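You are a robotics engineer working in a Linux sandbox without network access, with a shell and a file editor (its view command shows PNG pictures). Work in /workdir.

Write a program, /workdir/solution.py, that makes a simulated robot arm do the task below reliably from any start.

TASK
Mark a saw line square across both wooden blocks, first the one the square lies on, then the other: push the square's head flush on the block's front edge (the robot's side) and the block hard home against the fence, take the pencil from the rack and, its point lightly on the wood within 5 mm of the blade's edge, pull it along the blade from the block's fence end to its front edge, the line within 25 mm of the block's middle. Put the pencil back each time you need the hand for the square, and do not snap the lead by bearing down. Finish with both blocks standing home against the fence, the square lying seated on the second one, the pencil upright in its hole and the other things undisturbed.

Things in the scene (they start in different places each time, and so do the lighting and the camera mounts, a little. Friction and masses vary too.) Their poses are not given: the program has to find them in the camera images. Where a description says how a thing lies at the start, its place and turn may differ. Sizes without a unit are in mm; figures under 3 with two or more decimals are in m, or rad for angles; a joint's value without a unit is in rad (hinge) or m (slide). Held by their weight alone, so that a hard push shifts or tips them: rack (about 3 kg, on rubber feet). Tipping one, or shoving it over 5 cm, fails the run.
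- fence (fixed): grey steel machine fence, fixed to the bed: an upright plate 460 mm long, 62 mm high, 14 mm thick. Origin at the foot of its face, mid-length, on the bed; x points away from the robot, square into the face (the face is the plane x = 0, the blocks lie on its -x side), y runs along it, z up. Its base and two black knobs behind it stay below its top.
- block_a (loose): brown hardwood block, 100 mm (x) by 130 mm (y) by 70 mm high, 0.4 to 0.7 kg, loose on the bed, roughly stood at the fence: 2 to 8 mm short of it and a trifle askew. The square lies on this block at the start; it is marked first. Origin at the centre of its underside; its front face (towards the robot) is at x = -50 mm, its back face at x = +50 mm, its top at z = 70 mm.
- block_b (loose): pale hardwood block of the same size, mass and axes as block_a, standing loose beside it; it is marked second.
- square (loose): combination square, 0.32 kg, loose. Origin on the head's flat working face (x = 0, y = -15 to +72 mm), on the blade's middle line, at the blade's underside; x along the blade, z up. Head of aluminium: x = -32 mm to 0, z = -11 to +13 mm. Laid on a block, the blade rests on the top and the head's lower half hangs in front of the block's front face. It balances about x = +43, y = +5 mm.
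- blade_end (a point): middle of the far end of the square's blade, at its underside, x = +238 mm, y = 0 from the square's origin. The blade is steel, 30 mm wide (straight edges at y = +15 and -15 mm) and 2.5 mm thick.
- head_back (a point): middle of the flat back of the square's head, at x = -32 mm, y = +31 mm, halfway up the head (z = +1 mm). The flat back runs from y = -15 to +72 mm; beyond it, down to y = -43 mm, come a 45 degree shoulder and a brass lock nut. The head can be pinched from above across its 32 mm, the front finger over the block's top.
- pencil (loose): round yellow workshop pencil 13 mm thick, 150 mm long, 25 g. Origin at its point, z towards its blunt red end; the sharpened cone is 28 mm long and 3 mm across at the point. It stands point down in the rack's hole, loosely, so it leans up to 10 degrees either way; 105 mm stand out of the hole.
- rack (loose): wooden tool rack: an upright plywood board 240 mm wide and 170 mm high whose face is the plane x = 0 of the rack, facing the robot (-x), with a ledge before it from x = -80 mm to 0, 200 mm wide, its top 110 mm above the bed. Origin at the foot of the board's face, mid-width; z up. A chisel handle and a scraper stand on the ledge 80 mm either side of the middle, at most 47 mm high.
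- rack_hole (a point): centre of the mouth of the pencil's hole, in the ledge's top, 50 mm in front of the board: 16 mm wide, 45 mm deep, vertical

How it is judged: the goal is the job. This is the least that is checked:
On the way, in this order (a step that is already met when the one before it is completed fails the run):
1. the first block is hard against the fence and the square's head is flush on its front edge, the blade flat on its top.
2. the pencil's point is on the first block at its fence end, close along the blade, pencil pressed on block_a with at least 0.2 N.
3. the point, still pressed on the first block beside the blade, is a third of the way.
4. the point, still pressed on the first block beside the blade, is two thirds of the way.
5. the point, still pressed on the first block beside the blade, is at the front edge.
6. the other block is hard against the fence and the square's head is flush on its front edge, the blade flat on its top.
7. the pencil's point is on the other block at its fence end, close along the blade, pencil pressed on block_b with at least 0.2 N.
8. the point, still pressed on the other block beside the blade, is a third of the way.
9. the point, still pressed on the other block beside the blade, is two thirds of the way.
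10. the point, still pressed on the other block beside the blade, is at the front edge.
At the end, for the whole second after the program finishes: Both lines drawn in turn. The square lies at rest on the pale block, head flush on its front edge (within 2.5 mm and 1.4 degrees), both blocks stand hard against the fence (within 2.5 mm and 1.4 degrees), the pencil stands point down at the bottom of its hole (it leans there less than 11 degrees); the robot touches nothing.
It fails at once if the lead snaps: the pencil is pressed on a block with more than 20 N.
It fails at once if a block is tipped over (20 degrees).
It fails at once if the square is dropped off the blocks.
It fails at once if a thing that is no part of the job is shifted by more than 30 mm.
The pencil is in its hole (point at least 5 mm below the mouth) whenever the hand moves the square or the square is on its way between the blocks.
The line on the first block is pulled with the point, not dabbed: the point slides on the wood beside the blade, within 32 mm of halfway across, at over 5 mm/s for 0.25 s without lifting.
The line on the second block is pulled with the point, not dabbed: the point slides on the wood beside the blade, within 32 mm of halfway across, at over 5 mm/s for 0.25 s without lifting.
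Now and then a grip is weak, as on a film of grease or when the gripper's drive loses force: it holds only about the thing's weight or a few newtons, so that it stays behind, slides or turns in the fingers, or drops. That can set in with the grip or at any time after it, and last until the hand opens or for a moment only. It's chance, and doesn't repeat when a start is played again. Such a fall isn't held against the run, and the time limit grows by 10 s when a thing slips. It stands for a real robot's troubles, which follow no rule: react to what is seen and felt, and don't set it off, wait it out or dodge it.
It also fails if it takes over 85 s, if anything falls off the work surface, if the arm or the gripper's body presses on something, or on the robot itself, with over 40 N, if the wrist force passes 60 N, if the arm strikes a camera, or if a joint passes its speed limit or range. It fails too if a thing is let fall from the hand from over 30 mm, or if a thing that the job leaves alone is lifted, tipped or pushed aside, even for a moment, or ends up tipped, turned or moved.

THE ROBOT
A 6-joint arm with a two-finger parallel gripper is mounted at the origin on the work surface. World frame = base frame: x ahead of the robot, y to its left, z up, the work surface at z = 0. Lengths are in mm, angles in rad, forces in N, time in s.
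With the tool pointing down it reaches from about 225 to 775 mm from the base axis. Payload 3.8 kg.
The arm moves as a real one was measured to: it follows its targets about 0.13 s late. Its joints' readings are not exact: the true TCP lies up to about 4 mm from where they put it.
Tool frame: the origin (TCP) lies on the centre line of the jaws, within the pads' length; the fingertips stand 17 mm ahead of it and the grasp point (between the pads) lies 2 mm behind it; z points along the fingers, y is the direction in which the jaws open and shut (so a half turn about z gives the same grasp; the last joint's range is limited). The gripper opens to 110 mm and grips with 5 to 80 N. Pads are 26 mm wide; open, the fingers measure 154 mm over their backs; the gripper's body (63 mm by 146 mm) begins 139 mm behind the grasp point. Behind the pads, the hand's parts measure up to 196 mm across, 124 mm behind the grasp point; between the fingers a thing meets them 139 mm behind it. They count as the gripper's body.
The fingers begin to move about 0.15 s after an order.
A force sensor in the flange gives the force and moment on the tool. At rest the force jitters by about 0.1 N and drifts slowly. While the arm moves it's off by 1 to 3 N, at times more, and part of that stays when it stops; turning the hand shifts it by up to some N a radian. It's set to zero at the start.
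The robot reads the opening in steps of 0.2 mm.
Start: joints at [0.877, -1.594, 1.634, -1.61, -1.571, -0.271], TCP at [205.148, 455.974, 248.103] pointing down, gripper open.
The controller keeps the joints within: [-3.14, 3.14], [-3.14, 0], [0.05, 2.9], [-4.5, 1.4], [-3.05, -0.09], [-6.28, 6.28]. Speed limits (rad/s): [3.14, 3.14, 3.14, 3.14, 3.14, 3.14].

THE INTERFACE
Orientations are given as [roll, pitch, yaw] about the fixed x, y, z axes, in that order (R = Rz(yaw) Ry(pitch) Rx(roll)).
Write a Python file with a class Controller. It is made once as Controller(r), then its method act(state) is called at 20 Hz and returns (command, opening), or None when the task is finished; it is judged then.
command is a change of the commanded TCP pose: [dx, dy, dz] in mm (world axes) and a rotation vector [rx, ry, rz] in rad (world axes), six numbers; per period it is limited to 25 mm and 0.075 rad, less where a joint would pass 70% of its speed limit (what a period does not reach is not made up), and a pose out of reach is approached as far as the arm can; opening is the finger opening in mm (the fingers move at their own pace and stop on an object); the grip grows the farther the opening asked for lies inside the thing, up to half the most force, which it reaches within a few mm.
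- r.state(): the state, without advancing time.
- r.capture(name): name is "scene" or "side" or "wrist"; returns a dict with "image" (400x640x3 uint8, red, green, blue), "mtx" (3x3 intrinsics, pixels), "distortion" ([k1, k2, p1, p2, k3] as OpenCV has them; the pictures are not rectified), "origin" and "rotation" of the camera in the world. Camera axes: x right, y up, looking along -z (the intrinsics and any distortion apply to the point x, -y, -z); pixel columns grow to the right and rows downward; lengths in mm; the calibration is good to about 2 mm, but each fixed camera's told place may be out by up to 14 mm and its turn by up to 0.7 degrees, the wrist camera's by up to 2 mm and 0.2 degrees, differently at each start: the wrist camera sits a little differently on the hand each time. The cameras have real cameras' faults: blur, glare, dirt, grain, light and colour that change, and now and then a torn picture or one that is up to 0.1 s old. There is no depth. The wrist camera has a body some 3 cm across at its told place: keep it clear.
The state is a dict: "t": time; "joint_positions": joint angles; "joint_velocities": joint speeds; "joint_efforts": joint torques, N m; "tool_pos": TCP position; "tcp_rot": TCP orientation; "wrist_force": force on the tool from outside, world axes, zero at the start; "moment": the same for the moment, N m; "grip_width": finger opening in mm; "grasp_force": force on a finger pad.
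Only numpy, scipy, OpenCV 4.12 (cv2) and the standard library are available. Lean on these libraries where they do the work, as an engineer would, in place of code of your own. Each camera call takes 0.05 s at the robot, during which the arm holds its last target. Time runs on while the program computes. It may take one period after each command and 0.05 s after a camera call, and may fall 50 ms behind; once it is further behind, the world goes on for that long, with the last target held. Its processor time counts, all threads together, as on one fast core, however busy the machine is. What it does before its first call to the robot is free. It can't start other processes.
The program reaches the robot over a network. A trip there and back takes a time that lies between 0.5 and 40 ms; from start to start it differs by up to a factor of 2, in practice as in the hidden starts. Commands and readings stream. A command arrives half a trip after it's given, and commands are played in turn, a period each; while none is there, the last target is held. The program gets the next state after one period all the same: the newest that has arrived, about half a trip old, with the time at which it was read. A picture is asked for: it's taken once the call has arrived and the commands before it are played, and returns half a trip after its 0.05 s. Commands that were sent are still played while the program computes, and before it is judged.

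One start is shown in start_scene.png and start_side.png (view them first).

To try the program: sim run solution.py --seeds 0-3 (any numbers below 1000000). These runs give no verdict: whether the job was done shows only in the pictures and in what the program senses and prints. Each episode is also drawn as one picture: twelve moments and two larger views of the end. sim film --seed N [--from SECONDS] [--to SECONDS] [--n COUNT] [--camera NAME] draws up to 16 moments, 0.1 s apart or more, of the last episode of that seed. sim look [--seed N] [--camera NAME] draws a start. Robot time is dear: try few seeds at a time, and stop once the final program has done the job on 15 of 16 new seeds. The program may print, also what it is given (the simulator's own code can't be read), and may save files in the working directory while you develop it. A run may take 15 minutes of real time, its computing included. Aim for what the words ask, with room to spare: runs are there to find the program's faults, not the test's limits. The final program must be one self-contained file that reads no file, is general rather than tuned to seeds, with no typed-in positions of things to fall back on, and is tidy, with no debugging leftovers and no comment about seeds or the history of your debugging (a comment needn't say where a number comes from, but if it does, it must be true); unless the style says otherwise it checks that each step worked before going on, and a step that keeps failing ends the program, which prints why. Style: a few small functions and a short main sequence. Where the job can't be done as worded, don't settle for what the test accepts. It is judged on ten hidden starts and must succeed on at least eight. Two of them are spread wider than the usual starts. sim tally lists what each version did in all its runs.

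View /workdir/start_scene.png

View /workdir/start_side.png

```bash
cd /workdir; ls -la; sim --help; sim run --help; sim look --help; sim film --help; nproc; python3 -V
```

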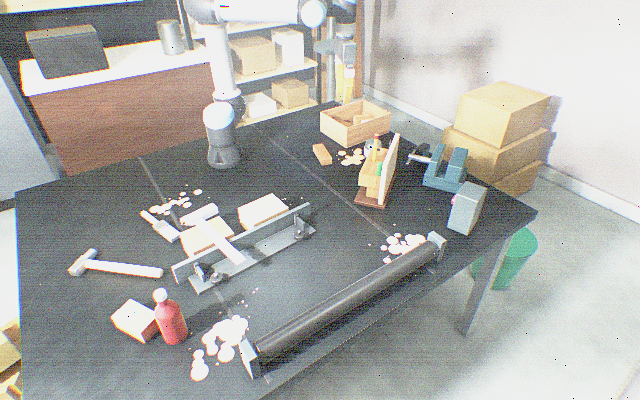

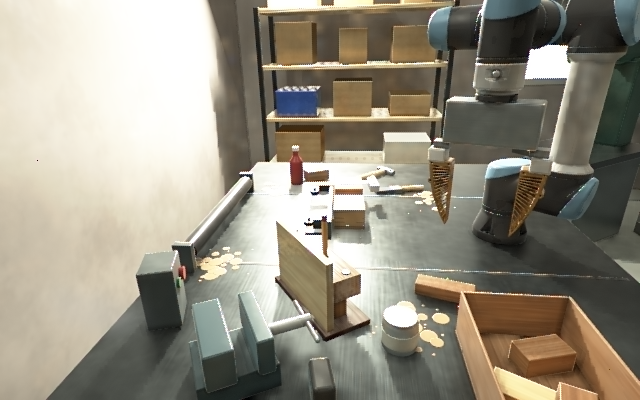

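```text
total 860
drwxr-xr-x  3 agent agent   4096 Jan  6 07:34 .
drwxr-xr-x 23 root  root    4096 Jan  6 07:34 ..
drwxr-xr-x  2 agent agent   4096 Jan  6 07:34 pics
-rw-r--r--  1 agent agent 556207 Jan  1  1970 start_scene.png
-rw-r--r--  1 agent agent 310335 Jan  1  1970 start_side.png
usage: sim [-h] {run,look,film,tally} ...

positional arguments:
  {run,look,film,tally}

options:
  -h, --help            show this help message and exit
usage: sim run [-h] [--seeds SEEDS] [--film] program

positional arguments:
  program

options:
  -h, --help     show this help message and exit
  --seeds SEEDS
  --film
usage: sim look [-h] [--seed SEED] [--camera CAMERA]

options:
  -h, --help       show this help message and exit
  --seed SEED
  --camera CAMERA
usage: sim film [-h] [--seed SEED] [--from START] [--to STOP] [--n N]
                [--camera CAMERA]

options:
  -h, --help       show this help message and exit
  --seed SEED
  --from START
  --to STOP
  --n N
  --camera CAMERA
4
Python 3.13.15
```

```bash
cd /workdir; for s in 0 1 2; do for c in scene side wrist; do sim look --seed $s --camera $c; done; done; ls pics; sim tally
```

```text
picture: /workdir/pics/look_1.png
picture: /workdir/pics/look_2.png
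picture: /workdir/pics/look_3.png
picture: /workdir/pics/look_4.png
picture: /workdir/pics/look_5.png
picture: /workdir/pics/look_6.png
picture: /workdir/pics/look_7.png
picture: /workdir/pics/look_8.png
picture: /workdir/pics/look_9.png
look_1.png
look_2.png
look_3.png
look_4.png
look_5.png
look_6.png
look_7.png
look_8.png
look_9.png
no runs yet
```

```bash
cd /workdir; python3 -c "
import cv2,numpy as np
I=[cv2.imread(f'pics/look_{i}.png') for i in range(1,10)]
print([i.shape for i in I])
cv2.imwrite('m.png',np.vstack([np.hstack(I[k:k+3]) for k in (0,3,6)]))"
```

View /workdir/m.png

```text
[(400, 640, 3), (400, 640, 3), (400, 640, 3), (400, 640, 3), (400, 640, 3), (400, 640, 3), (400, 640, 3), (400, 640, 3), (400, 640, 3)]
```

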